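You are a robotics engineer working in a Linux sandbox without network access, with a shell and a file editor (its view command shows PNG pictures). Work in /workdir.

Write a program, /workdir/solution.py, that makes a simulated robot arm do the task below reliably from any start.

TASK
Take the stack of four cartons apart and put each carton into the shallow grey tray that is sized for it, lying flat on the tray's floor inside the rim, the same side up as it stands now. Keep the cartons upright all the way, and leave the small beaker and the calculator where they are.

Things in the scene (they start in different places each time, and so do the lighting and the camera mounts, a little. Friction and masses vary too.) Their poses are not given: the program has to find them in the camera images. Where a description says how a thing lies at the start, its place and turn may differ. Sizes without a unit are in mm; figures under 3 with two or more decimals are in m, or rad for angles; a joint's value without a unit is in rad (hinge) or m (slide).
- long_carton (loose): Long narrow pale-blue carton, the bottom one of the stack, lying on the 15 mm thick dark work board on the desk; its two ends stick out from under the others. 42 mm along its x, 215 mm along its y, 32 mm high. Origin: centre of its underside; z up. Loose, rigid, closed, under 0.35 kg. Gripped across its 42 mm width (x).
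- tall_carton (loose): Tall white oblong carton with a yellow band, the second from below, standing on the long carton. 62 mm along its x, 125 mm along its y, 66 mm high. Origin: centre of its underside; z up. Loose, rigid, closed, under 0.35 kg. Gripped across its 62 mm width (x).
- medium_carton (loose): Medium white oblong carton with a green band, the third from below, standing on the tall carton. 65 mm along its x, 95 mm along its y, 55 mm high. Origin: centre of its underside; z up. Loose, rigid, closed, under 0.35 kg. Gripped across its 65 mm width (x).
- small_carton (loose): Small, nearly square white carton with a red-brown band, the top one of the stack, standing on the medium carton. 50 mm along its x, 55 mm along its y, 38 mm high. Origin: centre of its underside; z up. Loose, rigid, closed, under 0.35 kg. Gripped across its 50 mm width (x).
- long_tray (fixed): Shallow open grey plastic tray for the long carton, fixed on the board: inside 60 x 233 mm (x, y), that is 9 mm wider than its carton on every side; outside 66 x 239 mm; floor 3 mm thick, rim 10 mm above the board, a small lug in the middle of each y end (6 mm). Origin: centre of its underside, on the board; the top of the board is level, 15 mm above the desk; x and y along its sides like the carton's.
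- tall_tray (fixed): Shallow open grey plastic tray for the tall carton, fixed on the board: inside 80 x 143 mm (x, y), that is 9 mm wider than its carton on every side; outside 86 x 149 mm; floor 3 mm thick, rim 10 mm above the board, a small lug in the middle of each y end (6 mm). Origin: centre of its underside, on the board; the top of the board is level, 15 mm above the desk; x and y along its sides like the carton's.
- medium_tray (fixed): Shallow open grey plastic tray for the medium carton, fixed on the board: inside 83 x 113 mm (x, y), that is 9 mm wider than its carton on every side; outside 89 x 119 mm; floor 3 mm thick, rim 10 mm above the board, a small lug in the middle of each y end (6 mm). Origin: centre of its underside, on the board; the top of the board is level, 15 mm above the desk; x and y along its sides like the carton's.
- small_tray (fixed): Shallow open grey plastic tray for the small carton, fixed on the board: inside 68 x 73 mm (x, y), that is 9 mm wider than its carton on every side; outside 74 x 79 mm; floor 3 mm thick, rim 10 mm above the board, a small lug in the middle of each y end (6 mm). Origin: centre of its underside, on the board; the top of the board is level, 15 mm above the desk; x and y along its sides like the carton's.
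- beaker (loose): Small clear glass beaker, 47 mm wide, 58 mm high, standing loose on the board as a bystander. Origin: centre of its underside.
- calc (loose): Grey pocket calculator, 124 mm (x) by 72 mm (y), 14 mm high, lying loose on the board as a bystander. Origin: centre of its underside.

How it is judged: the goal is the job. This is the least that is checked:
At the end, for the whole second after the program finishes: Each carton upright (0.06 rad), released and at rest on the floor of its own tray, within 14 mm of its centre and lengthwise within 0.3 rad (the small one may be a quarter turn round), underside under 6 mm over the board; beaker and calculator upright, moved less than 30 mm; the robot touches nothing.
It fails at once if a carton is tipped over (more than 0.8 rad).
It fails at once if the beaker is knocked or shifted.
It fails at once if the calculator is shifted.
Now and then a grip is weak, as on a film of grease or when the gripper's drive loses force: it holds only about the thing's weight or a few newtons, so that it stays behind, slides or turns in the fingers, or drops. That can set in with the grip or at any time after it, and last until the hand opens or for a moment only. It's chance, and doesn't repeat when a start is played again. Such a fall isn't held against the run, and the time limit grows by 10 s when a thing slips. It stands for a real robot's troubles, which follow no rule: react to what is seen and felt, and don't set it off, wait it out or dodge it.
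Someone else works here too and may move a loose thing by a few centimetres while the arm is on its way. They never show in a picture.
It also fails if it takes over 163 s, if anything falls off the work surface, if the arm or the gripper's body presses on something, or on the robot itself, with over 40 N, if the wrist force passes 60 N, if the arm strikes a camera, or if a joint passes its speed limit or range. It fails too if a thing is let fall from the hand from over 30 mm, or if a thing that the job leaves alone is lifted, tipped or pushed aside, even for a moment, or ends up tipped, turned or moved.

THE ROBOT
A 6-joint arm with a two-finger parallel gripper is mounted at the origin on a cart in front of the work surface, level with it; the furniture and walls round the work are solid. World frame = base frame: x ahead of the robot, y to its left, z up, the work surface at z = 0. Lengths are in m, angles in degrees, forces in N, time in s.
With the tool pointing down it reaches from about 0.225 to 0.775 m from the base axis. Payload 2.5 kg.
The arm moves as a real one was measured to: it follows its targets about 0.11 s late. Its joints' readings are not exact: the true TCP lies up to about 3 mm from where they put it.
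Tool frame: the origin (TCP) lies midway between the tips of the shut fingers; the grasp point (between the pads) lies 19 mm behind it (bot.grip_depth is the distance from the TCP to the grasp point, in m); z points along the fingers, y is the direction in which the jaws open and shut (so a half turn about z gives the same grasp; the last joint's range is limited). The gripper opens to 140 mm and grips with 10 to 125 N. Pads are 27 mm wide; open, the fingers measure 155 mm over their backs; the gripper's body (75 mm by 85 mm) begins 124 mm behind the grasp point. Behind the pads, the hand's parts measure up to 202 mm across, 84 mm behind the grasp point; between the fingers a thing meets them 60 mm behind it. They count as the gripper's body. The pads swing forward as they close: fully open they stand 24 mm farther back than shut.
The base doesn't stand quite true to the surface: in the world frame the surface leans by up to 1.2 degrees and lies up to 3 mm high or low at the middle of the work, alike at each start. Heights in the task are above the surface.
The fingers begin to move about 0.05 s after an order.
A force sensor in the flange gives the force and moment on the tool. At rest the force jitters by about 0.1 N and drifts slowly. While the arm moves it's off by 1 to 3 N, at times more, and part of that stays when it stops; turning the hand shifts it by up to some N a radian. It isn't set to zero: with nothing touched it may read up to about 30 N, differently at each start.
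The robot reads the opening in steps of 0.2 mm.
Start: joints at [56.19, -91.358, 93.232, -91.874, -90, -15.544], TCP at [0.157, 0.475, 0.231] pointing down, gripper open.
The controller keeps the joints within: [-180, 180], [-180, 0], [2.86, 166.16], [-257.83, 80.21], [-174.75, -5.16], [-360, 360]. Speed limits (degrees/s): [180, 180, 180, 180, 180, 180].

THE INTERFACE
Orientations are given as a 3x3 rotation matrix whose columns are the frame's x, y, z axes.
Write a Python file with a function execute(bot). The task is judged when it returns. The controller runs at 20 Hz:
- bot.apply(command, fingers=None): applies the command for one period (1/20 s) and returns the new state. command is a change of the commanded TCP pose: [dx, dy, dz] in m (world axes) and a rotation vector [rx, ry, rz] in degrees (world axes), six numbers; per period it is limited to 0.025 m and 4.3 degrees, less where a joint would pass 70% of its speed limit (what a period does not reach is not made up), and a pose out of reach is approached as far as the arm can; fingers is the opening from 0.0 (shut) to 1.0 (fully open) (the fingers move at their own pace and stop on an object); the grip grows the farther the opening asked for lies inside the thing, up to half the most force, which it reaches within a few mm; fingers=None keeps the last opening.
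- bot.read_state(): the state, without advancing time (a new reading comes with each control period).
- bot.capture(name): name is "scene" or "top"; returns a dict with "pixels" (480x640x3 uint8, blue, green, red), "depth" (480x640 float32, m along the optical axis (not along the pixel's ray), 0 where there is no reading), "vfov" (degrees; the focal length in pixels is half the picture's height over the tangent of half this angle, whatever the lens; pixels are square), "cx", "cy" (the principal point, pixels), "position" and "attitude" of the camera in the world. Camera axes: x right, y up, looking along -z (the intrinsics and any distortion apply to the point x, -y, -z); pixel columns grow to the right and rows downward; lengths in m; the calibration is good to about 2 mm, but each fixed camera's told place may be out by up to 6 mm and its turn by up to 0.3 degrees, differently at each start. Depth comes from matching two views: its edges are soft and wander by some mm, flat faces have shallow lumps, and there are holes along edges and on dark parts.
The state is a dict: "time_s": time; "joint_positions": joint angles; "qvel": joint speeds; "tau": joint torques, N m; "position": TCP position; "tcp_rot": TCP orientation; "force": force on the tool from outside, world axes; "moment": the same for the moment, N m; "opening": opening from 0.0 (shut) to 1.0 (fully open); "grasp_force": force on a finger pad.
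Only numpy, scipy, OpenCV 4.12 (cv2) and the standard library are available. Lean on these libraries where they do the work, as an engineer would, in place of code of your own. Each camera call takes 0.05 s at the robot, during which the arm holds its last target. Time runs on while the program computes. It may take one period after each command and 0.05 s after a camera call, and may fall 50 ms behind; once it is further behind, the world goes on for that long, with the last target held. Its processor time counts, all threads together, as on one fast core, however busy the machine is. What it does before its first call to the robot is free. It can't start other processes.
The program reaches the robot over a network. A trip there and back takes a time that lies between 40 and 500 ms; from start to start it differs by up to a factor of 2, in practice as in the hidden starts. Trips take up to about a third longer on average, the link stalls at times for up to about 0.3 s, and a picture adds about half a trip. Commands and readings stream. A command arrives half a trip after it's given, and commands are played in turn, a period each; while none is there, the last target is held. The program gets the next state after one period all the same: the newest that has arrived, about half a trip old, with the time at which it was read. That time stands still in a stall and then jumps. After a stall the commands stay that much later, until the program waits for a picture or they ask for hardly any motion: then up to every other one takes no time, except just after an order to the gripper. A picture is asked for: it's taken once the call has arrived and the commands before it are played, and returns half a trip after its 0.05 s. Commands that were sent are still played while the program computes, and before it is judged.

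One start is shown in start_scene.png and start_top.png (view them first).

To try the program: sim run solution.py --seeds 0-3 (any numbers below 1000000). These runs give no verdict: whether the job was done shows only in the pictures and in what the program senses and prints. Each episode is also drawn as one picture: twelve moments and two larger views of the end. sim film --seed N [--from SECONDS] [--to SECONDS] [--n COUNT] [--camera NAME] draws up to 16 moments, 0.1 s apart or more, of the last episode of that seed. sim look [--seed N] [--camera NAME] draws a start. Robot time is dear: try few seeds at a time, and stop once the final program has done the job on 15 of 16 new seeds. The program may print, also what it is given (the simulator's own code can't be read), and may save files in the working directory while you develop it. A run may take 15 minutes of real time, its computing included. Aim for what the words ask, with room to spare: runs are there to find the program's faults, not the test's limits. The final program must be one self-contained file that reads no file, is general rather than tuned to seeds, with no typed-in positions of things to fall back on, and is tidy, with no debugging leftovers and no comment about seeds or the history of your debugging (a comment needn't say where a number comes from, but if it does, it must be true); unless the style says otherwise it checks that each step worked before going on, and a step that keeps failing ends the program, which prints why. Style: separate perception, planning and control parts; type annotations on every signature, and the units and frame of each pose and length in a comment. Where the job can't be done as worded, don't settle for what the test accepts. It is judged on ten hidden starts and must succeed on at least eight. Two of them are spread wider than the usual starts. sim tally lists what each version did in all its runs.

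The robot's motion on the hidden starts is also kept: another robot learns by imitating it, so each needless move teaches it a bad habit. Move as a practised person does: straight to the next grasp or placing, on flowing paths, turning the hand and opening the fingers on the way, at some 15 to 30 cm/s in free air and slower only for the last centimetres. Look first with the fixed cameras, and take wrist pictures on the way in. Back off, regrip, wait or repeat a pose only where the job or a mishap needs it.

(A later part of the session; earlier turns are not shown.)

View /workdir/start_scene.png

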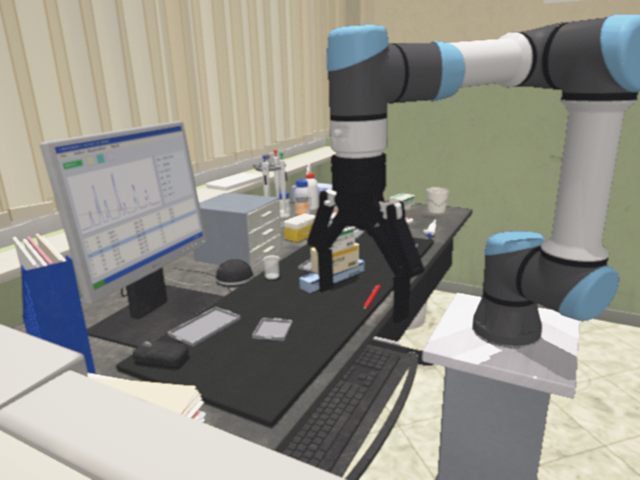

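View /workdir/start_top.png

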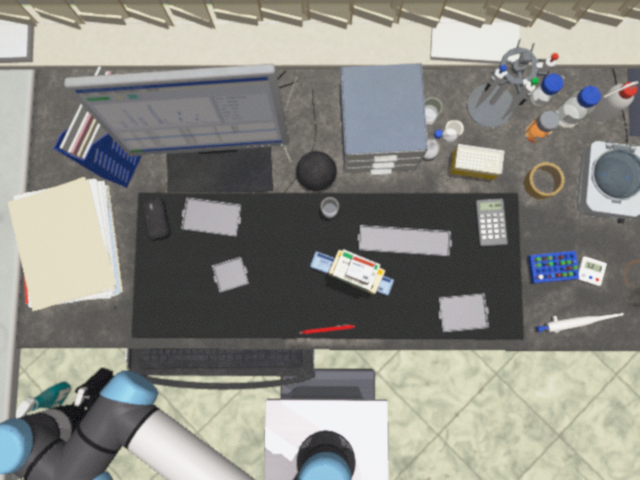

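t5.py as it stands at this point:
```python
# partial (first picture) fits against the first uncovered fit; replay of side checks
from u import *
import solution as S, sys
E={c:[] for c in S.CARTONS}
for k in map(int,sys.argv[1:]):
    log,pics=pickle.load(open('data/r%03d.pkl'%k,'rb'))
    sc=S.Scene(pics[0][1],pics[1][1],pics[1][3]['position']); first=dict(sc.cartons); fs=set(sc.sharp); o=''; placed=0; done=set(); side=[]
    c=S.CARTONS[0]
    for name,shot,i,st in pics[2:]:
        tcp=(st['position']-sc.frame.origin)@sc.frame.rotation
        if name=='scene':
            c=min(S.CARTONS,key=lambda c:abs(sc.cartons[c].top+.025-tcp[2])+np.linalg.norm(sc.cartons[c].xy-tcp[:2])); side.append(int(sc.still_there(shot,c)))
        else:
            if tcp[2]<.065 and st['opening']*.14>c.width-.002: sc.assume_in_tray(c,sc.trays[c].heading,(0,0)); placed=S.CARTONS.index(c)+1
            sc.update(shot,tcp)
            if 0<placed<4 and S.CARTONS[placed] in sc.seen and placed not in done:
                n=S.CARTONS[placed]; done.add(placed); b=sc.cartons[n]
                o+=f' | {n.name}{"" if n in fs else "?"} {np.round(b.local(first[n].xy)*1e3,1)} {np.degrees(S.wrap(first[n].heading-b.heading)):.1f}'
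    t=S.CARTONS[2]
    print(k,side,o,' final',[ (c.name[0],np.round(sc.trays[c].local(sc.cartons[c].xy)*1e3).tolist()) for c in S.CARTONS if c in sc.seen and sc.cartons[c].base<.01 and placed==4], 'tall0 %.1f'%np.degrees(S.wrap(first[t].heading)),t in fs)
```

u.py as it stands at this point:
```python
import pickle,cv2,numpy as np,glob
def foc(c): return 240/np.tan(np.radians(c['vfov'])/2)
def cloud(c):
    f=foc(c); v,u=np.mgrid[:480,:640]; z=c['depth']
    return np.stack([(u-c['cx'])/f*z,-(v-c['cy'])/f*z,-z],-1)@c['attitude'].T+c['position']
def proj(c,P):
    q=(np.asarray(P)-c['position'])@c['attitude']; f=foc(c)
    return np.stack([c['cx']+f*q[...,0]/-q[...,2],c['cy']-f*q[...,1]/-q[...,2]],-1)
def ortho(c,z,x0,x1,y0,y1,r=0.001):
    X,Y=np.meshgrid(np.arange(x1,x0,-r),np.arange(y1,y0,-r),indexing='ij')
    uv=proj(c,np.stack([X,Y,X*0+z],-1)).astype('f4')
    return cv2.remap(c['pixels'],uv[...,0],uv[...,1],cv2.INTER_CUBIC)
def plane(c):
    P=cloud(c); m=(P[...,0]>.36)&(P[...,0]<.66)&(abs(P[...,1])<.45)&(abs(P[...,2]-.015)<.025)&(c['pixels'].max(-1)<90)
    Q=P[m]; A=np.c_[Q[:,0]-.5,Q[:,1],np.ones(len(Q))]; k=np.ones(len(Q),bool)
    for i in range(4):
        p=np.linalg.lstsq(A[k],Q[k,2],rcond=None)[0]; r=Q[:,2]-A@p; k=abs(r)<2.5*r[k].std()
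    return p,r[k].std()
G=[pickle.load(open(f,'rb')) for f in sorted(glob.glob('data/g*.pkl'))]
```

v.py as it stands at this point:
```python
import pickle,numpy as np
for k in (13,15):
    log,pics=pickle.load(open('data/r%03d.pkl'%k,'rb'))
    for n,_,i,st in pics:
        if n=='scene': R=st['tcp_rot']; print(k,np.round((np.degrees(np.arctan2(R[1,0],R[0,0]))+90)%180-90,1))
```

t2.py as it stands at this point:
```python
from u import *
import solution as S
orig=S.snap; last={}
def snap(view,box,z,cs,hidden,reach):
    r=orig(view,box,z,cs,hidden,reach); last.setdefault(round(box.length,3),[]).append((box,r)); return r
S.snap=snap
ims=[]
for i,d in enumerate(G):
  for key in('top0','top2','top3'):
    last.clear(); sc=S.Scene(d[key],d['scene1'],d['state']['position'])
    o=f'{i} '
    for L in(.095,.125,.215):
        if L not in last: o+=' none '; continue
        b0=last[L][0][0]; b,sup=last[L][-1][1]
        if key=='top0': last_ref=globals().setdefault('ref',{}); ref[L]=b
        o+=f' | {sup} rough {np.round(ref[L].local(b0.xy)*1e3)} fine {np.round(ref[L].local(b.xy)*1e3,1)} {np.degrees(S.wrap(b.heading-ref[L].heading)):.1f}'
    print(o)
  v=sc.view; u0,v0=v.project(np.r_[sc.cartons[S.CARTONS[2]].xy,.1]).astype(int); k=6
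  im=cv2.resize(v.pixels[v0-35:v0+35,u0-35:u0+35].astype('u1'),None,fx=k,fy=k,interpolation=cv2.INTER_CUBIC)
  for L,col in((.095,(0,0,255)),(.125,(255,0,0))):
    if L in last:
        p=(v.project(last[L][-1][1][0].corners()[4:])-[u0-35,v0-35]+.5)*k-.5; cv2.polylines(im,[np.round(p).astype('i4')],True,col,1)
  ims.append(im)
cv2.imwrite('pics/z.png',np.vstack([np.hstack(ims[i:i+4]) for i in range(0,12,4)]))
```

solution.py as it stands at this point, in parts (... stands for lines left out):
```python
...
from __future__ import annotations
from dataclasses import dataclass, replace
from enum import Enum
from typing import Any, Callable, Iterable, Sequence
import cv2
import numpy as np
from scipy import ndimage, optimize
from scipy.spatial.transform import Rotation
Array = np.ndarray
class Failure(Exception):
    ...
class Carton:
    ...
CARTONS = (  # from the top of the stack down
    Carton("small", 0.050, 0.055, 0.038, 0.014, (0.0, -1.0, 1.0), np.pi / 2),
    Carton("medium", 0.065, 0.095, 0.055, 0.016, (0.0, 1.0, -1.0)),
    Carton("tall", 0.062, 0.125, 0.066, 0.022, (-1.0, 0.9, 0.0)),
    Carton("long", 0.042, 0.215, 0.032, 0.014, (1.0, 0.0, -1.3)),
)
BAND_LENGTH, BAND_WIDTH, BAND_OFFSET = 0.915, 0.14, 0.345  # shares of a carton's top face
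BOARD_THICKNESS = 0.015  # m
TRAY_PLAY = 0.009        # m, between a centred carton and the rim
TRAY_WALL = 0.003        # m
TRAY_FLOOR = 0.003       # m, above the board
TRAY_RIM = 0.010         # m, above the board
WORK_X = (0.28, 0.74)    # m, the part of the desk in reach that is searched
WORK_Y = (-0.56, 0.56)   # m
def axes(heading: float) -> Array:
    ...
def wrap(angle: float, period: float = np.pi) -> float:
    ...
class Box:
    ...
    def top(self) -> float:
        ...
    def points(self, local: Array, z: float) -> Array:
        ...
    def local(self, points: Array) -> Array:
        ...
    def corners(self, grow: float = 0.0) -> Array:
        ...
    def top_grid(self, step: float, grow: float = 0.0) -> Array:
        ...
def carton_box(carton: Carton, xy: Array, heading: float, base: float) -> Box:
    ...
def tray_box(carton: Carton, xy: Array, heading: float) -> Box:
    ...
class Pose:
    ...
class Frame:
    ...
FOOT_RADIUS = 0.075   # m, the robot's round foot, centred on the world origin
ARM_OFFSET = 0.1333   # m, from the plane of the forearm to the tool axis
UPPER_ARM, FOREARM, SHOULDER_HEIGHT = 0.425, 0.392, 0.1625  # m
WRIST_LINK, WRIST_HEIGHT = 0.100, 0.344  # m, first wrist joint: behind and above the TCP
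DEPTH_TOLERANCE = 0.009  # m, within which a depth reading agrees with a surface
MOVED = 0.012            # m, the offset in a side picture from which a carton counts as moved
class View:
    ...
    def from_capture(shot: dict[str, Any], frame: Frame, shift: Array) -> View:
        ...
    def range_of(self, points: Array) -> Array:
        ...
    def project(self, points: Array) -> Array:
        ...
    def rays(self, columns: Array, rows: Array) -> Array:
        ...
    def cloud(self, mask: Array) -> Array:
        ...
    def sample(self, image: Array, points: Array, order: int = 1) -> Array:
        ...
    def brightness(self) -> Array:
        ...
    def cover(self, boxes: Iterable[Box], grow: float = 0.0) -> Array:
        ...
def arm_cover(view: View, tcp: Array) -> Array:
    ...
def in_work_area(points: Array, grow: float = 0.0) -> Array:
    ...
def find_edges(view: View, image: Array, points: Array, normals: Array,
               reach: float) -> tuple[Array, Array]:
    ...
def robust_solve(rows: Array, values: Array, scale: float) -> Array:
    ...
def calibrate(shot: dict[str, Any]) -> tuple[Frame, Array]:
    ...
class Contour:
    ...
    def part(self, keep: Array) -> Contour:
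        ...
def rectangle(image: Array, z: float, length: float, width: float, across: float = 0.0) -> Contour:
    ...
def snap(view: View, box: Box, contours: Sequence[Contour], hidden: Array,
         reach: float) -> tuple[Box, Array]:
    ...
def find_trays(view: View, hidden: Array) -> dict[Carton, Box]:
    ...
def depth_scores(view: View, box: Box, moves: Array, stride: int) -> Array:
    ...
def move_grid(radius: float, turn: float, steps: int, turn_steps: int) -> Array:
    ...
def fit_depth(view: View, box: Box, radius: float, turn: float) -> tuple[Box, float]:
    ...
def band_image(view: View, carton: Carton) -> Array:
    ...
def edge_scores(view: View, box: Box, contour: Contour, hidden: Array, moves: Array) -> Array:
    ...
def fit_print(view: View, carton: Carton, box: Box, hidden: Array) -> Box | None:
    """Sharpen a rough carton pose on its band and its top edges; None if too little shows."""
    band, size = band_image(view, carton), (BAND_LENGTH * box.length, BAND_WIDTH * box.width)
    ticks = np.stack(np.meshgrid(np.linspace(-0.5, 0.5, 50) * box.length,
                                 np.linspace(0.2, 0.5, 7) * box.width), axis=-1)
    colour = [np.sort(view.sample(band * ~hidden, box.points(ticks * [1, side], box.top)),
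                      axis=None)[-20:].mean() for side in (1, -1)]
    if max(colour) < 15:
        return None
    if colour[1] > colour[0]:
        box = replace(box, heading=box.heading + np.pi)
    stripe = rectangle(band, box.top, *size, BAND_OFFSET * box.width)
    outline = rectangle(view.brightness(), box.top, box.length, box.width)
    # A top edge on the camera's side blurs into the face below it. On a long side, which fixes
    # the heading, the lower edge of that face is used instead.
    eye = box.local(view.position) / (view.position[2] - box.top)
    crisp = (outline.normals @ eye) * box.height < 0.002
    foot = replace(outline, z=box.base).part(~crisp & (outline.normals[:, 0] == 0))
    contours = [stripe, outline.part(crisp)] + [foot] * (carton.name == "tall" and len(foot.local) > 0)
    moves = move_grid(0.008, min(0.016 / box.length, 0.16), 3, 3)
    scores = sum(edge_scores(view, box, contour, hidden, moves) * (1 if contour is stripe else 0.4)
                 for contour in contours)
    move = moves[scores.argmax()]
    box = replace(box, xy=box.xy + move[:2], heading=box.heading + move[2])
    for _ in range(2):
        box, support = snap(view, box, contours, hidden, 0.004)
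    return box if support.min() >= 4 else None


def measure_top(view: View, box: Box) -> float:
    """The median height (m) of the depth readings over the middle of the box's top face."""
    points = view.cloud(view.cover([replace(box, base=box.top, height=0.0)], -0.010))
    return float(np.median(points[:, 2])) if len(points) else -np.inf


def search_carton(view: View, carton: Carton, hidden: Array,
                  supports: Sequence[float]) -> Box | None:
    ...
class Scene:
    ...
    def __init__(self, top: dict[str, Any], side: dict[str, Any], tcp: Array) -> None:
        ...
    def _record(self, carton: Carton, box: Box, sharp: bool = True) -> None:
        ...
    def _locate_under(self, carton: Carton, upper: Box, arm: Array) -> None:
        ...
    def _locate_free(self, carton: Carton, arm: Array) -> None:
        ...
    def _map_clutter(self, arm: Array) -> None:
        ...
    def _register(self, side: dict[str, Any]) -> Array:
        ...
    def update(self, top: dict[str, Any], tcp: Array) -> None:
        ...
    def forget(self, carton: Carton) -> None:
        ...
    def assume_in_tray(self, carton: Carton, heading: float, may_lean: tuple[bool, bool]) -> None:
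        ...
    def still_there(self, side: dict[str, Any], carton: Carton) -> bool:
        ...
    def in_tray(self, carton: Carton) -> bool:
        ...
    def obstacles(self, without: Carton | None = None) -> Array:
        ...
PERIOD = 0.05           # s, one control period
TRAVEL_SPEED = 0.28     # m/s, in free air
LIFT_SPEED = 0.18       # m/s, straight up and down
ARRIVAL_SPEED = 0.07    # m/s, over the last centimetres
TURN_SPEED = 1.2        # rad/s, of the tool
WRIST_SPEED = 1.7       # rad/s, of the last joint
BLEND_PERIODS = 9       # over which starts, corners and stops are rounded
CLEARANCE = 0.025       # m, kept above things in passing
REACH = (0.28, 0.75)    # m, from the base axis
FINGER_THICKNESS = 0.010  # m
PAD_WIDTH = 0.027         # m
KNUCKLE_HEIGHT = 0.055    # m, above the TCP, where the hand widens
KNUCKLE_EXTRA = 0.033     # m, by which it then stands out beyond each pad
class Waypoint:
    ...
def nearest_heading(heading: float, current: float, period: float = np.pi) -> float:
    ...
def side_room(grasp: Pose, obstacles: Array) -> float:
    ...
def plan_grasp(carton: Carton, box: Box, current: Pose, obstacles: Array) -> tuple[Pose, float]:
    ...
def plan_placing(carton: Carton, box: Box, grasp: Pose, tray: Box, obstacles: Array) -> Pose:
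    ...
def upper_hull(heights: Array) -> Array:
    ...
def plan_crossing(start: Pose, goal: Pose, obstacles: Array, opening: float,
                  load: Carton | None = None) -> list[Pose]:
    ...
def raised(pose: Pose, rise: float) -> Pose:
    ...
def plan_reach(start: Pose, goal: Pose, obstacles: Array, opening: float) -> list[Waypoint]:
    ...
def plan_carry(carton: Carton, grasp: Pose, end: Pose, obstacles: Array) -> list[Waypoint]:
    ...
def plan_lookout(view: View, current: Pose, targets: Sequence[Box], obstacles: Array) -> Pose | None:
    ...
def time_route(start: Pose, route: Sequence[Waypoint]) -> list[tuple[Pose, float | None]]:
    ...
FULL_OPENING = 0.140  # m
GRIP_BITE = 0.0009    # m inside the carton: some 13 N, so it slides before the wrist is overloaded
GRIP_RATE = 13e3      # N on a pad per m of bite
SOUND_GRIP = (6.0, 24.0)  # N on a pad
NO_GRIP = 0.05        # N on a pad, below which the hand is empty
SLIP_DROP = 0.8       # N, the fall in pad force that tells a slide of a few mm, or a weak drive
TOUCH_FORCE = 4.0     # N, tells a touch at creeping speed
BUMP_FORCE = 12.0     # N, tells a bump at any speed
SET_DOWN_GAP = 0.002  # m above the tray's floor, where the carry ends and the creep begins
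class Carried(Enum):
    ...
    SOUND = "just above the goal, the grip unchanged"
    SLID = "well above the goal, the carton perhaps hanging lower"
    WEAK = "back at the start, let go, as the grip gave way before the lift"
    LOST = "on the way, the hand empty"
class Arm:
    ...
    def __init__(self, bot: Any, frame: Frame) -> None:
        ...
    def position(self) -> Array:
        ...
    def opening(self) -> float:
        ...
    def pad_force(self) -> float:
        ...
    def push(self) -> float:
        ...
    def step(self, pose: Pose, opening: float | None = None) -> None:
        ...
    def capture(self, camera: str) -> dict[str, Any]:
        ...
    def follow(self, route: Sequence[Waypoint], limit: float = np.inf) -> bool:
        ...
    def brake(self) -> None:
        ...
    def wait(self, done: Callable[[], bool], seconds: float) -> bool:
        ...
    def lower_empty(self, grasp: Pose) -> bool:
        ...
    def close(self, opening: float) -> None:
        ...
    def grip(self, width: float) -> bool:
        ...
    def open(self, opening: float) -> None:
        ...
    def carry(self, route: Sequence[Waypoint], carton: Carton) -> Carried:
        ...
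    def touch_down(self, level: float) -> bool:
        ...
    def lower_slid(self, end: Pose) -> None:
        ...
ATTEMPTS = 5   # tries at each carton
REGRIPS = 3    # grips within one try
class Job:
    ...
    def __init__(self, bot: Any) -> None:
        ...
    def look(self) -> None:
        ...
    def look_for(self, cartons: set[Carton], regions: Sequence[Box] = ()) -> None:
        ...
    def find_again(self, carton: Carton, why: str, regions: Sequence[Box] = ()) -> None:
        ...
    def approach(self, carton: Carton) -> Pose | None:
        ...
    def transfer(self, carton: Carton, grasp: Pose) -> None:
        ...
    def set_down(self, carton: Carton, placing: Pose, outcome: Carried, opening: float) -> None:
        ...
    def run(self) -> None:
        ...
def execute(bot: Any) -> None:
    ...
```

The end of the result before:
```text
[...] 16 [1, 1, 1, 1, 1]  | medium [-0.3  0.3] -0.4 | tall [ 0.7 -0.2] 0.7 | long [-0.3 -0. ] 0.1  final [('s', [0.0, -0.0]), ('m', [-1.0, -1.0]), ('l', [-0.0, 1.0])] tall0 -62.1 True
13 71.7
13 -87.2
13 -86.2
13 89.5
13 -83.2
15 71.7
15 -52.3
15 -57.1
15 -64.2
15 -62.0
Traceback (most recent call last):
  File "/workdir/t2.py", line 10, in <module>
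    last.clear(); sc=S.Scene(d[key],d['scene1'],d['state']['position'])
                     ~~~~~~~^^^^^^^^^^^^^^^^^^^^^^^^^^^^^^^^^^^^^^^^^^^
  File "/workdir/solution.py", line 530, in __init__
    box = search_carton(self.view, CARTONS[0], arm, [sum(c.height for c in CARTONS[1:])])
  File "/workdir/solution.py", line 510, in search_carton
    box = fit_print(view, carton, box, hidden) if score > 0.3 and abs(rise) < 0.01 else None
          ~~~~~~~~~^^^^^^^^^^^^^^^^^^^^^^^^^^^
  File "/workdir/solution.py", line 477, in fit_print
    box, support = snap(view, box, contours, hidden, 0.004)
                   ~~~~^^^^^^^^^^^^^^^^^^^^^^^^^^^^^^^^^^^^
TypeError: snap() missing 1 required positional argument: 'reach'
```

```bash
cd /workdir; python3 - <<'E'
s=open('solution.py').read()
a=s.index("    # A top edge on the camera's side"); b=s.index("def measure_top")
s=s[:a]+'''    # A top edge on the camera's side blurs into the face below it. If most of the top is
    # hidden, the lower edge of that face helps to fix the heading instead.
    eye = box.local(view.position) / (view.position[2] - box.top)
    crisp = (outline.normals @ eye) * box.height < 0.002
    covered = view.sample(hidden.view(np.uint8), box.top_grid(0.005), 0).mean()
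    foot = replace(outline, z=box.base).part(~crisp & (outline.normals[:, 0] == 0))
    contours = [stripe, outline.part(crisp)] + ([foot] if covered > 0.6 else [])
    contours = [contour for contour in contours if len(contour.local)]
    moves = move_grid(0.008, min(0.016 / box.length, 0.16), 3, 3)
    scores = sum(edge_scores(view, box, contour, hidden, moves) * (1 if contour is stripe else 0.4)
                 for contour in contours)
    move = moves[scores.argmax()]
    box = replace(box, xy=box.xy + move[:2], heading=box.heading + move[2])
    for _ in range(2):
        box, support = snap(view, box, contours, hidden, 0.004)
    if covered < 0.15 and snap(view, box, [stripe], hidden, 0.004)[1].sum() < len(stripe.local) / 2:
        return None
    return box if support.min() >= 4 else None


'''+s[b:]
open('solution.py','w').write(s)
E
sed -i 's/def snap(view,box,z,cs,hidden,reach)/def snap(view,box,cs,hidden,reach)/; s/orig(view,box,z,cs/orig(view,box,cs/' t2.py
OMP_NUM_THREADS=1 python3 t5.py 0 1 2 3 4 5 6 7 8 9 10 11 12 13 14 15 16;OMP_NUM_THREADS=1 python3 t2.py | cut -d'|' -f1,3; wc -l solution.py
cat > v.py <<'E'
from u import *
ims=[]
for k in (0,1,3,4,5,6,8,9,10,11,12,13,14,15,16):
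    log,pics=pickle.load(open('data/r%03d.pkl'%k,'rb'))
    a=pics[0][1]['pixels'][170:350,120:540];b=pics[-1][1]['pixels'][170:350,120:540]; ims.append(cv2.addWeighted(a,.5,b,.5,0))
cv2.imwrite('pics/z.png',np.vstack([np.hstack(ims[i:i+3]) for i in range(0,15,3)]))
E
python3 v.py
```

View /workdir/pics/z.png

```text
0 [1, 1, 1, 1]  | medium [-0.3  0.2] -0.1 | tall [ 0.1 -1.1] 0.1  final [('s', [1.0, 1.0]), ('t', [-0.0, 3.0]), ('l', [0.0, 3.0])] tall0 -71.7 True
1 [1, 1, 1, 1]  | medium [ 0.4 -0.6] -1.0 | tall [-0.5  0. ] -0.2 | long [ 0.  -0.2] 0.0  final [('s', [0.0, 1.0]), ('m', [2.0, 4.0]), ('t', [2.0, 3.0]), ('l', [-2.0, 1.0])] tall0 81.3 True
2 [1, 1]   final [] tall0 -44.0 True
3 [1, 1, 1, 1]  | medium [-0.3 -0.3] -0.3 | tall [ 0.4 -0.5] 0.0  final [('s', [0.0, -2.0]), ('m', [3.0, 0.0]), ('t', [3.0, -0.0]), ('l', [1.0, 0.0])] tall0 9.5 True
4 [1, 1, 1, 1]  | medium [0.1 0.6] -0.1 | long [0.  0.2] -0.2  final [('s', [4.0, 1.0]), ('m', [0.0, 1.0]), ('t', [-0.0, 2.0]), ('l', [0.0, 2.0])] tall0 -89.7 True
5 [1, 1, 1, 1, 1]  | medium [-0.2  0.3] -0.5 | long [0.2 0.3] 0.0  final [('s', [-3.0, 2.0]), ('m', [1.0, 0.0]), ('t', [-1.0, 1.0]), ('l', [-0.0, -0.0])] tall0 87.9 True
6 [1, 1, 1, 1]  | medium [-0.5  0.6] -0.8 | long [-0.1  0.2] 0.0  final [('s', [-1.0, 0.0]), ('m', [0.0, 0.0]), ('t', [-1.0, -0.0]), ('l', [-1.0, 2.0])] tall0 -59.8 True
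7 [1, 1, 1]  | medium [-0.4  0.4] -0.5 | tall [-0.2 -0.7] -0.2  final [] tall0 -37.9 True
8 [1, 1, 1, 1, 1, 1, 1]  | medium [-1.1  0.5] -0.6 | tall [ 0.3 -1.2] 0.7 | long [1.  0.4] -0.0  final [('m', [-2.0, -0.0]), ('t', [-0.0, 1.0]), ('l', [0.0, 8.0])] tall0 -77.3 True
9 [1, 1, 1, 1, 1, 1, 1]  | medium [ 2.7 -4.8] 3.5 | tall [-0.1 -0.6] 0.4 | long [ 0.1 -0.1] -0.0  final [('s', [-1.0, 4.0]), ('m', [-1.0, 2.0]), ('t', [-2.0, 1.0]), ('l', [1.0, 8.0])] tall0 -30.6 True
10 [1, 1, 1, 1, 1, 1, 1, 1, 1]  | tall [ 0.2 -0.6] 0.4 | long [0.  0.1] 0.0  final [('s', [-2.0, -3.0]), ('m', [4.0, 2.0]), ('t', [-1.0, 5.0]), ('l', [1.0, 2.0])] tall0 63.3 True
11 [1, 1, 1, 1]  | medium [0.  0.8] 0.1 | tall [-0.1 -0.9] 0.2  final [('s', [-1.0, 1.0]), ('m', [-3.0, 2.0]), ('t', [-3.0, 3.0]), ('l', [-3.0, 3.0])] tall0 -43.0 True
12 [1, 1, 1, 1]  | medium [-0.1  1.1] -0.9 | tall [0.2 0.4] -0.2 | long [-0.3 -0.3] -0.0  final [('s', [-2.0, -1.0]), ('m', [0.0, 1.0]), ('l', [-0.0, 2.0])] tall0 82.8 True
13 [1, 1, 1, 1]  | long [-0.1  0.1] -0.0  final [('s', [2.0, 2.0]), ('m', [1.0, 2.0]), ('t', [-1.0, 4.0]), ('l', [1.0, 4.0])] tall0 -85.3 True
14 [1, 1, 1, 1]  | medium [0.5 0.7] 0.3 | tall [0.1 0.1] 0.2 | long [ 0.1 -0.1] -0.1  final [('s', [-1.0, 2.0]), ('m', [-0.0, 1.0]), ('l', [-2.0, 2.0])] tall0 -68.6 True
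15 [1, 1, 1, 1]  | medium [-0.1  0.8] -0.7 | long [ 0.2 -0.2] 0.0  final [('s', [-2.0, 1.0]), ('m', [-1.0, 1.0]), ('t', [1.0, 1.0]), ('l', [0.0, 1.0])] tall0 -58.9 True
16 [1, 1, 1, 1, 1]  | medium [-0.3  0.3] -0.4 | tall [ 0.6 -0.3] 0.7 | long [-0.4  0.3] 0.2  final [('s', [0.0, -0.0]), ('m', [-1.0, -1.0]), ('l', [-0.0, 1.0])] tall0 -62.1 True
0  | [ 5. 24.] rough [-0.  1.] fine [0. 0.] 0.0 
0  | [ 5. 24.] rough [0. 1.] fine [-0.2  0.3] -0.1 
0  | [ 5. 24.] rough [2. 2.] fine [-0.3  0.4] 0.0 
1  | [22.  9.] rough [-2. -2.] fine [0. 0.] 0.0 
1  | [22.  8.] rough [-1. -2.] fine [ 0.1 -0.2] -0.2 
1  | [22.  9.] rough [-1. -2.] fine [-0.1 -0.4] -0.1 
2  | [23. 32.] rough [1. 1.] fine [0. 0.] 0.0 
2  | [23. 32.] rough [2. 0.] fine [-0.1 -0. ] 0.1 
2  | [23. 30.] rough [2. 1.] fine [0.1 0.1] 0.1 
3  | [21.  9.] rough [-2.  2.] fine [0. 0.] 0.0 
3  | [17.  9.] rough [ 0. -2.] fine [ 0.4 -0. ] -0.1 
3  | [19. 10.] rough [-0.  1.] fine [-0.1  0.1] -0.2 
4  | [20. 10.] rough [ 2. -2.] fine [0. 0.] 0.0 
4  | [20. 11.] rough [ 0. -3.] fine [0.2 0.1] 0.0 
4  | [20. 11.] rough [-1. -2.] fine [-0.2 -0.3] -0.1 
5  | [ 9. 16.] rough [ 4. -1.] fine [0. 0.] 0.0 
5  | [ 9. 16.] rough [-2. -0.] fine [0.1 0.1] 0.0 
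5  | [ 9. 16.] rough [ 4. -2.] fine [0.1 0. ] -0.0 
6  | [29. 16.] rough [-1. -0.] fine [0. 0.] 0.0 
6  | [28. 19.] rough [ 0. -2.] fine [ 0.  -0.3] 0.0 
6  | [27. 18.] rough [-1. -1.] fine [ 0.2 -0.1] 0.2 
7  | [22. 10.] rough [-1.  3.] fine [0. 0.] 0.0 
7  | [18.  9.] rough [-0.  1.] fine [ 0.1 -0. ] 0.2 
7  | [17. 10.] rough [-2. -0.] fine [-0.1 -0. ] -0.1 
8  | [21.  9.] rough [-0. -1.] fine [0. 0.] 0.0 
8  | [21. 12.] rough [-1.  4.] fine [-0.  0.] -0.1 
8  | [20. 10.] rough [-0.  2.] fine [-0.2  0.2] -0.2 
9  | [23. 21.] rough [-2. -0.] fine [0. 0.] 0.0 
9  | [23. 20.] rough [-1. -1.] fine [ 0.1 -0.1] 0.3 
9  | [23. 20.] rough [-0.  1.] fine [ 0.1 -0. ] 0.2 
10  | [18. 37.] rough [0. 1.] fine [0. 0.] 0.0 
10  | [28. 37.] rough [ 1. -0.] fine [ 0.5 -0.3] -0.0 
10  | [27. 37.] rough [ 1. -0.] fine [ 0.4 -0. ] 0.0 
11  | [20.  9.] rough [ 1. -3.] fine [0. 0.] 0.0 
11  | [21. 15.] rough [ 1. -2.] fine [-0.1 -0.3] 0.0 
11  | [19. 11.] rough [-1. -3.] fine [-0.  -0.1] 0.0 
1170 solution.py
```

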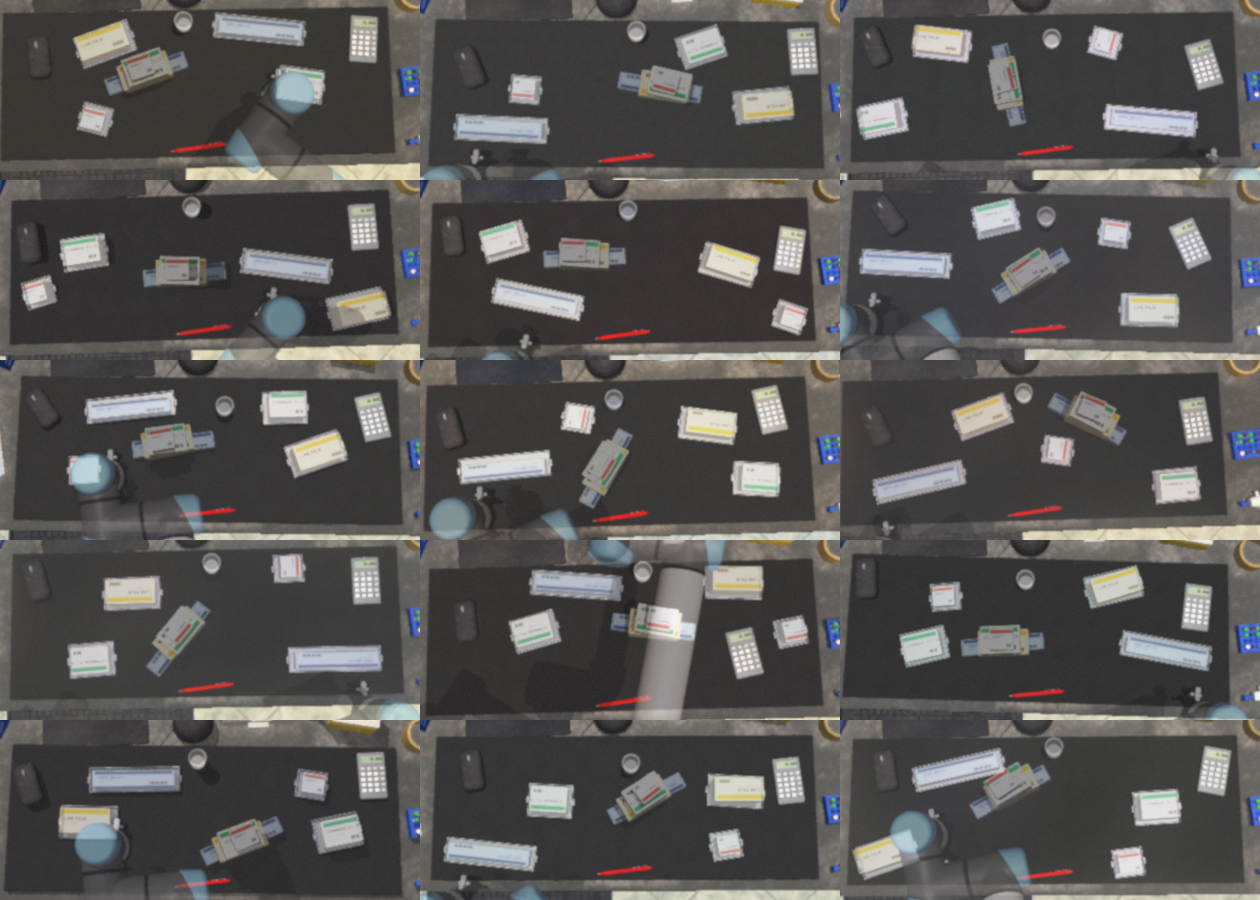

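```bash
cd /workdir; grep -n "^def \|^class \|^    def " solution.py | awk -F'[ (:]+' '{printf "%s:%s ", $1,$3}'; echo; awk 'length>100{print NR": "length}' solution.py; sed -n '1,30p;425,700p' solution.py
cat > t6.py <<'E'
from u import *
import solution as S
log,pics=pickle.load(open('data/e000.pkl','rb'))
sc=S.Scene(pics[0][1],pics[1][1],pics[1][3]['position'])
for n,shot,i,st in pics[2:]:
    if n!='top': continue
    tcp=(st['position']-sc.frame.origin)@sc.frame.rotation
    v=S.View.from_capture(shot,sc.frame,sc.top_shift); arm=S.arm_cover(v,tcp)
    print([(c.name,np.round(np.r_[b.xy,b.base]*1e3).tolist()) for c in S.CARTONS for b in [S.search_carton(v,c,arm,[0,.032,.098,.153])] if b])
E
python3 t6.py
```

```text
27:Failure 36:Carton 64:axes 70:wrap 76:Box 86:top 90:points 95:local 99:corners 105:top_grid 112:carton_box 117:tray_box 124:Pose 131:Frame 150:View 160:from_capture 168:range_of 172:project 177:rays 182:cloud 187:sample 193:brightness 197:cover 206:arm_cover 230:in_work_area 236:find_edges 252:robust_solve 258:calibrate 298:Contour 305:part 310:rectangle 322:snap 349:find_trays 387:depth_scores 416:move_grid 423:fit_depth 435:band_image 440:edge_scores 452:fit_print 485:measure_top 491:search_carton 520:Scene 523:__init__ 544:_record 557:_locate_under 572:_locate_free 585:_map_clutter 597:_register 611:update 629:forget 635:assume_in_tray 641:still_there 655:in_tray 668:obstacles 694:Waypoint 701:nearest_heading 708:side_room 719:plan_grasp 734:plan_placing 745:upper_hull 755:plan_crossing 795:raised 800:plan_reach 808:plan_carry 820:plan_lookout 835:time_route 866:Carried 874:Arm 877:__init__ 889:position 894:opening 899:pad_force 904:push 908:step 922:capture 928:follow 936:brake 942:wait 950:lower_empty 959:close 967:grip 976:open 982:carry 1014:touch_down 1030:lower_slid 1049:Job 1052:__init__ 1060:look 1064:look_for 1079:find_again 1087:approach 1106:transfer 1129:set_down 1146:run 1164:execute 
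771: 101
820: 101
"""Unstack four cartons and put each one into its own tray.

Units: metres, radians, newtons and seconds, unless a name or comment says otherwise.
Frames:
  world  the robot's base frame; only `Arm` and `View.from_capture` deal with it.
  board  the world frame levelled onto the work board: z = 0 on the board's top, z up, origin on
         the base axis. Every pose, point and height is in this frame unless marked otherwise.
A heading is the angle from the board frame's x axis to a thing's long axis, or to the tool's
x axis; the jaws close at right angles to it.

Parts: things, perception, planning, control, and the task that ties them together.
"""
from __future__ import annotations

from dataclasses import dataclass, replace
from enum import Enum
from typing import Any, Callable, Iterable, Sequence

import cv2
import numpy as np
from scipy import ndimage, optimize
from scipy.spatial.transform import Rotation

Array = np.ndarray


class Failure(Exception):
    """A step failed for good; the message says why."""


    step, turn_step = 0.008, min(0.016 / box.length, 0.2)  # m, rad
    searches = [(move_grid(radius, turn, round(radius / step), round(turn / turn_step)), 2),
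                (move_grid(0.75 * step, 0.75 * turn_step, 3, 2), 1)]
    for moves, stride in searches:
        scores = depth_scores(view, box, moves, stride)
        move = moves[scores.argmax()]
        box = replace(box, xy=box.xy + move[:2], heading=box.heading + move[2])
    return box, float(scores.max())


def band_image(view: View, carton: Carton) -> Array:
    """A one-channel picture in which the carton's band is bright."""
    return np.maximum(cv2.transform(view.pixels, np.array([carton.band], np.float32)), 0)


def edge_scores(view: View, box: Box, contour: Contour, hidden: Array, moves: Array) -> Array:
    """How many of the contour's samples meet an edge after each move (m, m, rad)."""
    turned = np.array([axes(box.heading + turn) for turn in moves[:, 2]])
    xy = box.xy + moves[:, None, :2] + contour.local @ turned
    outward = 0.002 * contour.normals @ turned  # m
    inner, outer = (np.dstack([xy + side * outward, np.full(xy.shape[:2], contour.z)])
                    for side in (-1, 1))
    image = np.where(hidden, np.nan, contour.image)
    fall = np.nan_to_num(view.sample(image, inner) - view.sample(image, outer))
    return np.tanh(fall / 80).sum(axis=1)


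def fit_print(view: View, carton: Carton, box: Box, hidden: Array) -> Box | None:
    """Sharpen a rough carton pose on its band and its top edges; None if too little shows."""
    band, size = band_image(view, carton), (BAND_LENGTH * box.length, BAND_WIDTH * box.width)
    ticks = np.stack(np.meshgrid(np.linspace(-0.5, 0.5, 50) * box.length,
                                 np.linspace(0.2, 0.5, 7) * box.width), axis=-1)
    colour = [np.sort(view.sample(band * ~hidden, box.points(ticks * [1, side], box.top)),
                      axis=None)[-20:].mean() for side in (1, -1)]
    if max(colour) < 15:
        return None
    if colour[1] > colour[0]:
        box = replace(box, heading=box.heading + np.pi)
    stripe = rectangle(band, box.top, *size, BAND_OFFSET * box.width)
    outline = rectangle(view.brightness(), box.top, box.length, box.width)
    # A top edge on the camera's side blurs into the face below it. If most of the top is
    # hidden, the lower edge of that face helps to fix the heading instead.
    eye = box.local(view.position) / (view.position[2] - box.top)
    crisp = (outline.normals @ eye) * box.height < 0.002
    covered = view.sample(hidden.view(np.uint8), box.top_grid(0.005), 0).mean()
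    foot = replace(outline, z=box.base).part(~crisp & (outline.normals[:, 0] == 0))
    contours = [stripe, outline.part(crisp)] + ([foot] if covered > 0.6 else [])
    contours = [contour for contour in contours if len(contour.local)]
    moves = move_grid(0.008, min(0.016 / box.length, 0.16), 3, 3)
    scores = sum(edge_scores(view, box, contour, hidden, moves) * (1 if contour is stripe else 0.4)
                 for contour in contours)
    move = moves[scores.argmax()]
    box = replace(box, xy=box.xy + move[:2], heading=box.heading + move[2])
    for _ in range(2):
        box, support = snap(view, box, contours, hidden, 0.004)
    if covered < 0.15 and snap(view, box, [stripe], hidden, 0.004)[1].sum() < len(stripe.local) / 2:
        return None
    return box if support.min() >= 4 else None


def measure_top(view: View, box: Box) -> float:
    """The median height (m) of the depth readings over the middle of the box's top face."""
    points = view.cloud(view.cover([replace(box, base=box.top, height=0.0)], -0.010))
    return float(np.median(points[:, 2])) if len(points) else -np.inf


def search_carton(view: View, carton: Carton, hidden: Array,
                  supports: Sequence[float]) -> Box | None:
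    """Look for an upright carton anywhere, starting from patches of its band's colour.

    Its underside is put at the nearest of the `supports` (heights, m).
    """
    band = band_image(view, carton)
    coloured = (band > 0.22 * view.brightness()) & (band > 15) & ~hidden
    labels, _ = ndimage.label(coloured)
    found = []
    for label in np.nonzero(np.bincount(labels.ravel())[1:] >= 20)[0] + 1:
        points = view.cloud(labels == label)
        if len(points) < 15 or not in_work_area(np.median(points, axis=0)):
            continue
        base = np.percentile(points[:, 2], 75) - carton.height
        support = min(supports, key=lambda z: abs(z - base))
        if abs(base - support) > 0.018:
            continue
        heading = np.arctan2(*np.linalg.eigh(np.cov(points[:, :2].T))[1][::-1, 1])
        guess = carton_box(carton, np.median(points[:, :2], axis=0), heading, support)
        box, _ = fit_depth(view, guess, 0.032, 0.2)
        rise = measure_top(view, box) - box.top  # a carton that leans on a rim stands higher
        box, score = fit_depth(view, replace(box, base=support + np.clip(rise, 0, 0.01)), 0.0, 0.0)
        box = fit_print(view, carton, box, hidden) if score > 0.3 and abs(rise) < 0.01 else None
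        if box is not None:
            found.append((score, replace(box, base=support + rise if rise > 0.004 else support)))
    return max(found, key=lambda entry: entry[0])[1] if found else None


class Scene:
    """What the cameras have told about the trays, the cartons and everything else."""

    def __init__(self, top: dict[str, Any], side: dict[str, Any], tcp: Array) -> None:
        """Survey the start from both cameras' captures; `tcp` is in the world frame (m)."""
        self.frame, self.top_shift = calibrate(top)
        self.view = View.from_capture(top, self.frame, self.top_shift)
        self.cartons: dict[Carton, Box] = {}  # where each was last known to be
        self.seen: set[Carton] = set()   # located sharply in the newest top picture
        self.sharp: set[Carton] = set()  # located sharply, and not known to have moved since
        self.lost: set[Carton] = set()   # known not to be where `cartons` has them
        self.may_lean = dict.fromkeys(CARTONS, (True, True))  # on an end rim, on a side rim
        self.clutter = np.empty((0, 3))  # m, points on raised things other than the cartons
        arm = arm_cover(self.view, (tcp - self.frame.origin) @ self.frame.rotation)
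        box = search_carton(self.view, CARTONS[0], arm, [sum(c.height for c in CARTONS[1:])])
        if box is None:
            raise Failure("the stack was not found")
        self._record(CARTONS[0], box)
        for upper, carton in zip(CARTONS, CARTONS[1:]):
            self._locate_under(carton, self.cartons[upper], arm)
        self._map_clutter(arm)
        self.trays = find_trays(self.view, arm | self.view.cover(self.cartons.values(), 0.004))
        self.side_shift = self._register(side)

    def _record(self, carton: Carton, box: Box, sharp: bool = True) -> None:
        """Note where a carton has been found, sharply or only roughly."""
        old = self.cartons.get(carton)
        if old is not None and np.linalg.norm(box.xy - old.xy) > 0.01:
            taken = self.view.cover([box], 0.016).view(np.uint8)  # it may have passed for clutter
            self.clutter = self.clutter[self.view.sample(taken, self.clutter, 0) == 0]
        self.cartons[carton] = box
        self.lost.discard(carton)
        self.sharp.discard(carton)
        if sharp:
            self.seen.add(carton)
            self.sharp.add(carton)

    def _locate_under(self, carton: Carton, upper: Box, arm: Array) -> None:
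        """Locate a carton by what sticks out from under the box that stands on it."""
        hidden = arm | self.view.cover(box for box in self.cartons.values()
                                       if box.base > upper.base - 0.005)
        old = self.cartons.get(carton)
        box = None if old is None else fit_print(self.view, carton, old, hidden)
        if box is None or np.linalg.norm(box.xy - old.xy) > 0.003:
            guess = carton_box(carton, upper.xy, upper.heading, upper.base - carton.height)
            rough, _ = fit_depth(self.view, guess, 0.032, 0.5)
            box = fit_print(self.view, carton, rough, hidden)
            if box is None and (old is None or np.linalg.norm(rough.xy - old.xy) > 0.012):
                self._record(carton, rough, sharp=False)
        if box is not None:
            self._record(carton, box)

    def _locate_free(self, carton: Carton, arm: Array) -> None:
        """Locate a carton with nothing on it, where it was or else anywhere on the board."""
        rough, score = fit_depth(self.view, self.cartons[carton], 0.008, 0.0)
        level = abs(measure_top(self.view, rough) - rough.top) < 0.008
        box = fit_print(self.view, carton, rough, arm) if score > 0.4 and level else None
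        if box is None:
            supports = [0.0] + [box.top for c, box in self.cartons.items() if c is not carton]
            box = search_carton(self.view, carton, arm, supports)
        if box is None:
            self.forget(carton)
        else:
            self._record(carton, box)

    def _map_clutter(self, arm: Array) -> None:
        """Renew the points on raised things wherever neither the arm nor a carton hides them."""
        view = replace(self.view, depth=cv2.medianBlur(self.view.depth, 3))
        hidden = (cv2.dilate(arm.view(np.uint8), np.ones((13, 13), np.uint8))
                  | view.cover(self.cartons.values(), 0.016))
        sparse = np.zeros_like(arm)
        sparse[::2, ::2] = True
        fresh = view.cloud(sparse & (hidden == 0))
        robot = (fresh[:, 0] < WORK_X[0]) | ((fresh[:, 0] < WORK_X[1]) & (fresh[:, 2] > 0.25))
        fresh = fresh[in_work_area(fresh, 0.12) & (fresh[:, 2] > TRAY_RIM + 0.002) & ~robot]
        self.clutter = np.vstack([self.clutter[view.sample(hidden, self.clutter, 0) > 0], fresh])

    def _register(self, side: dict[str, Any]) -> Array:
        """The correction (m) to the side camera's place that lines it up with the top camera."""
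        view = View.from_capture(side, self.frame, np.zeros(3))
        around = replace(self.cartons[CARTONS[-1]], height=0.0, length=0.2, width=0.2)
        heights = view.cloud(view.cover([around]))[:, 2]
        heights = heights[abs(heights) < 0.02]
        shift = np.array([0.0, 0.0, -np.median(heights) if len(heights) else 0.0])
        view = View.from_capture(side, self.frame, shift)
        moves = move_grid(0.018, 0.0, 9, 0)
        scores = sum(depth_scores(view, box, moves, 1) for box in self.cartons.values())
        if scores.max() > 0.3:
            shift[:2] = -moves[scores.argmax(), :2]
        return shift

    def update(self, top: dict[str, Any], tcp: Array) -> None:
        """Take in a top capture made with the TCP at `tcp` (m)."""
        self.view = View.from_capture(top, self.frame, self.top_shift)
        arm = arm_cover(self.view, tcp)
        self.seen = set()
        for carton in CARTONS:
            box = self.cartons[carton]
            if arm[self.view.cover([box])].mean() > 0.1:
                continue
            uppers = [other for other in self.cartons.values() if abs(other.base - box.top) < 0.005
                      and np.linalg.norm(other.xy - box.xy) < 0.1]
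            if uppers:
                self._locate_under(carton, uppers[0], arm)
            else:
                self._locate_free(carton, arm)
        if not self.lost:
            self._map_clutter(arm)

    def forget(self, carton: Carton) -> None:
        """Note that a carton has to be found again."""
        self.lost.add(carton)
        self.sharp.discard(carton)
        self.may_lean[carton] = (True, True)

    def assume_in_tray(self, carton: Carton, heading: float, may_lean: tuple[bool, bool]) -> None:
        """Note that a carton was set down in its tray at this heading (rad), as yet unseen."""
        self.may_lean[carton] = may_lean
        self.cartons[carton] = carton_box(carton, self.trays[carton].xy, heading, TRAY_FLOOR)
        self.sharp.discard(carton)

    def still_there(self, side: dict[str, Any], carton: Carton) -> bool:
        """Whether a side capture shows the carton where it is believed to be, or cannot tell."""
        view = View.from_capture(side, self.frame, self.side_shift)
        box = self.cartons[carton]
        found, score = fit_depth(view, box, 0.056, 0.0)
        if score < 0.12:
            blocked = view.depth[view.cover([box])] < view.range_of(box.corners()).min() - 0.06
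            return bool(blocked.mean() > 0.5)
        offset = found.xy - box.xy
        if np.linalg.norm(offset) > MOVED:
            return False
        self.side_shift[:2] -= 0.4 * offset
        return True

    def in_tray(self, carton: Carton) -> bool:
        """Whether the carton is believed to stand on its tray's floor, inside the rim.

        A carton with one edge up on the rim leans its top towards the tray's middle. Unless
        touch has ruled that out, the top must therefore be seen that much farther inside.
        """
        box, tray = self.cartons[carton], self.trays[carton]
        lean = box.height * (TRAY_RIM - TRAY_FLOOR) / np.array([box.length, box.width])
        length, width = [box.length, box.width] + 2 * lean * self.may_lean[carton]
        corners = tray.local(replace(box, length=length, width=width).corners())
        room = np.array([tray.length, tray.width]) / 2 - TRAY_WALL - abs(corners)
        return bool(room.min() > 0.0005 and box.base < TRAY_RIM and carton not in self.lost)

    def obstacles(self, without: Carton | None = None) -> Array:
        """Points (m) on top of everything raised, but for one carton."""
        tops = [box.top_grid(0.01) for carton, box in self.cartons.items() if carton is not without]
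        return np.vstack([self.clutter] + tops)


# ======================================================================================
# Planning
# ======================================================================================

PERIOD = 0.05           # s, one control period
TRAVEL_SPEED = 0.28     # m/s, in free air
LIFT_SPEED = 0.18       # m/s, straight up and down
ARRIVAL_SPEED = 0.07    # m/s, over the last centimetres
TURN_SPEED = 1.2        # rad/s, of the tool
WRIST_SPEED = 1.7       # rad/s, of the last joint
BLEND_PERIODS = 9       # over which starts, corners and stops are rounded
CLEARANCE = 0.025       # m, kept above things in passing
REACH = (0.28, 0.75)    # m, from the base axis
FINGER_THICKNESS = 0.010  # m
PAD_WIDTH = 0.027         # m
KNUCKLE_HEIGHT = 0.055    # m, above the TCP, where the hand widens
KNUCKLE_EXTRA = 0.033     # m, by which it then stands out beyond each pad


@dataclass(frozen=True)
class Waypoint:
    """A pose on a route, and how to get there from the one before."""
    pose: Pose
    speed: float                  # m/s
    opening: float | None = None  # m, ordered on the way; None leaves the fingers as they are


[]
[('medium', [511.0, -103.0, 98.0])]
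[('medium', [511.0, -103.0, 98.0])]
[('small', [512.0, 332.0, 5.0])]
[('small', [512.0, 332.0, 5.0])]
[('small', [512.0, 332.0, 6.0]), ('medium', [596.0, -131.0, 9.0]), ('tall', [512.0, -97.0, 32.0])]
[('small', [512.0, 332.0, 5.0])]
[('small', [512.0, 332.0, 6.0]), ('medium', [594.0, -135.0, 7.0]), ('long', [516.0, -87.0, 0.0])]
[('small', [512.0, 332.0, 6.0]), ('medium', [593.0, -135.0, 9.0]), ('long', [516.0, -87.0, 0.0])]
[('small', [512.0, 332.0, 6.0]), ('tall', [496.0, -360.0, 7.0])]
```

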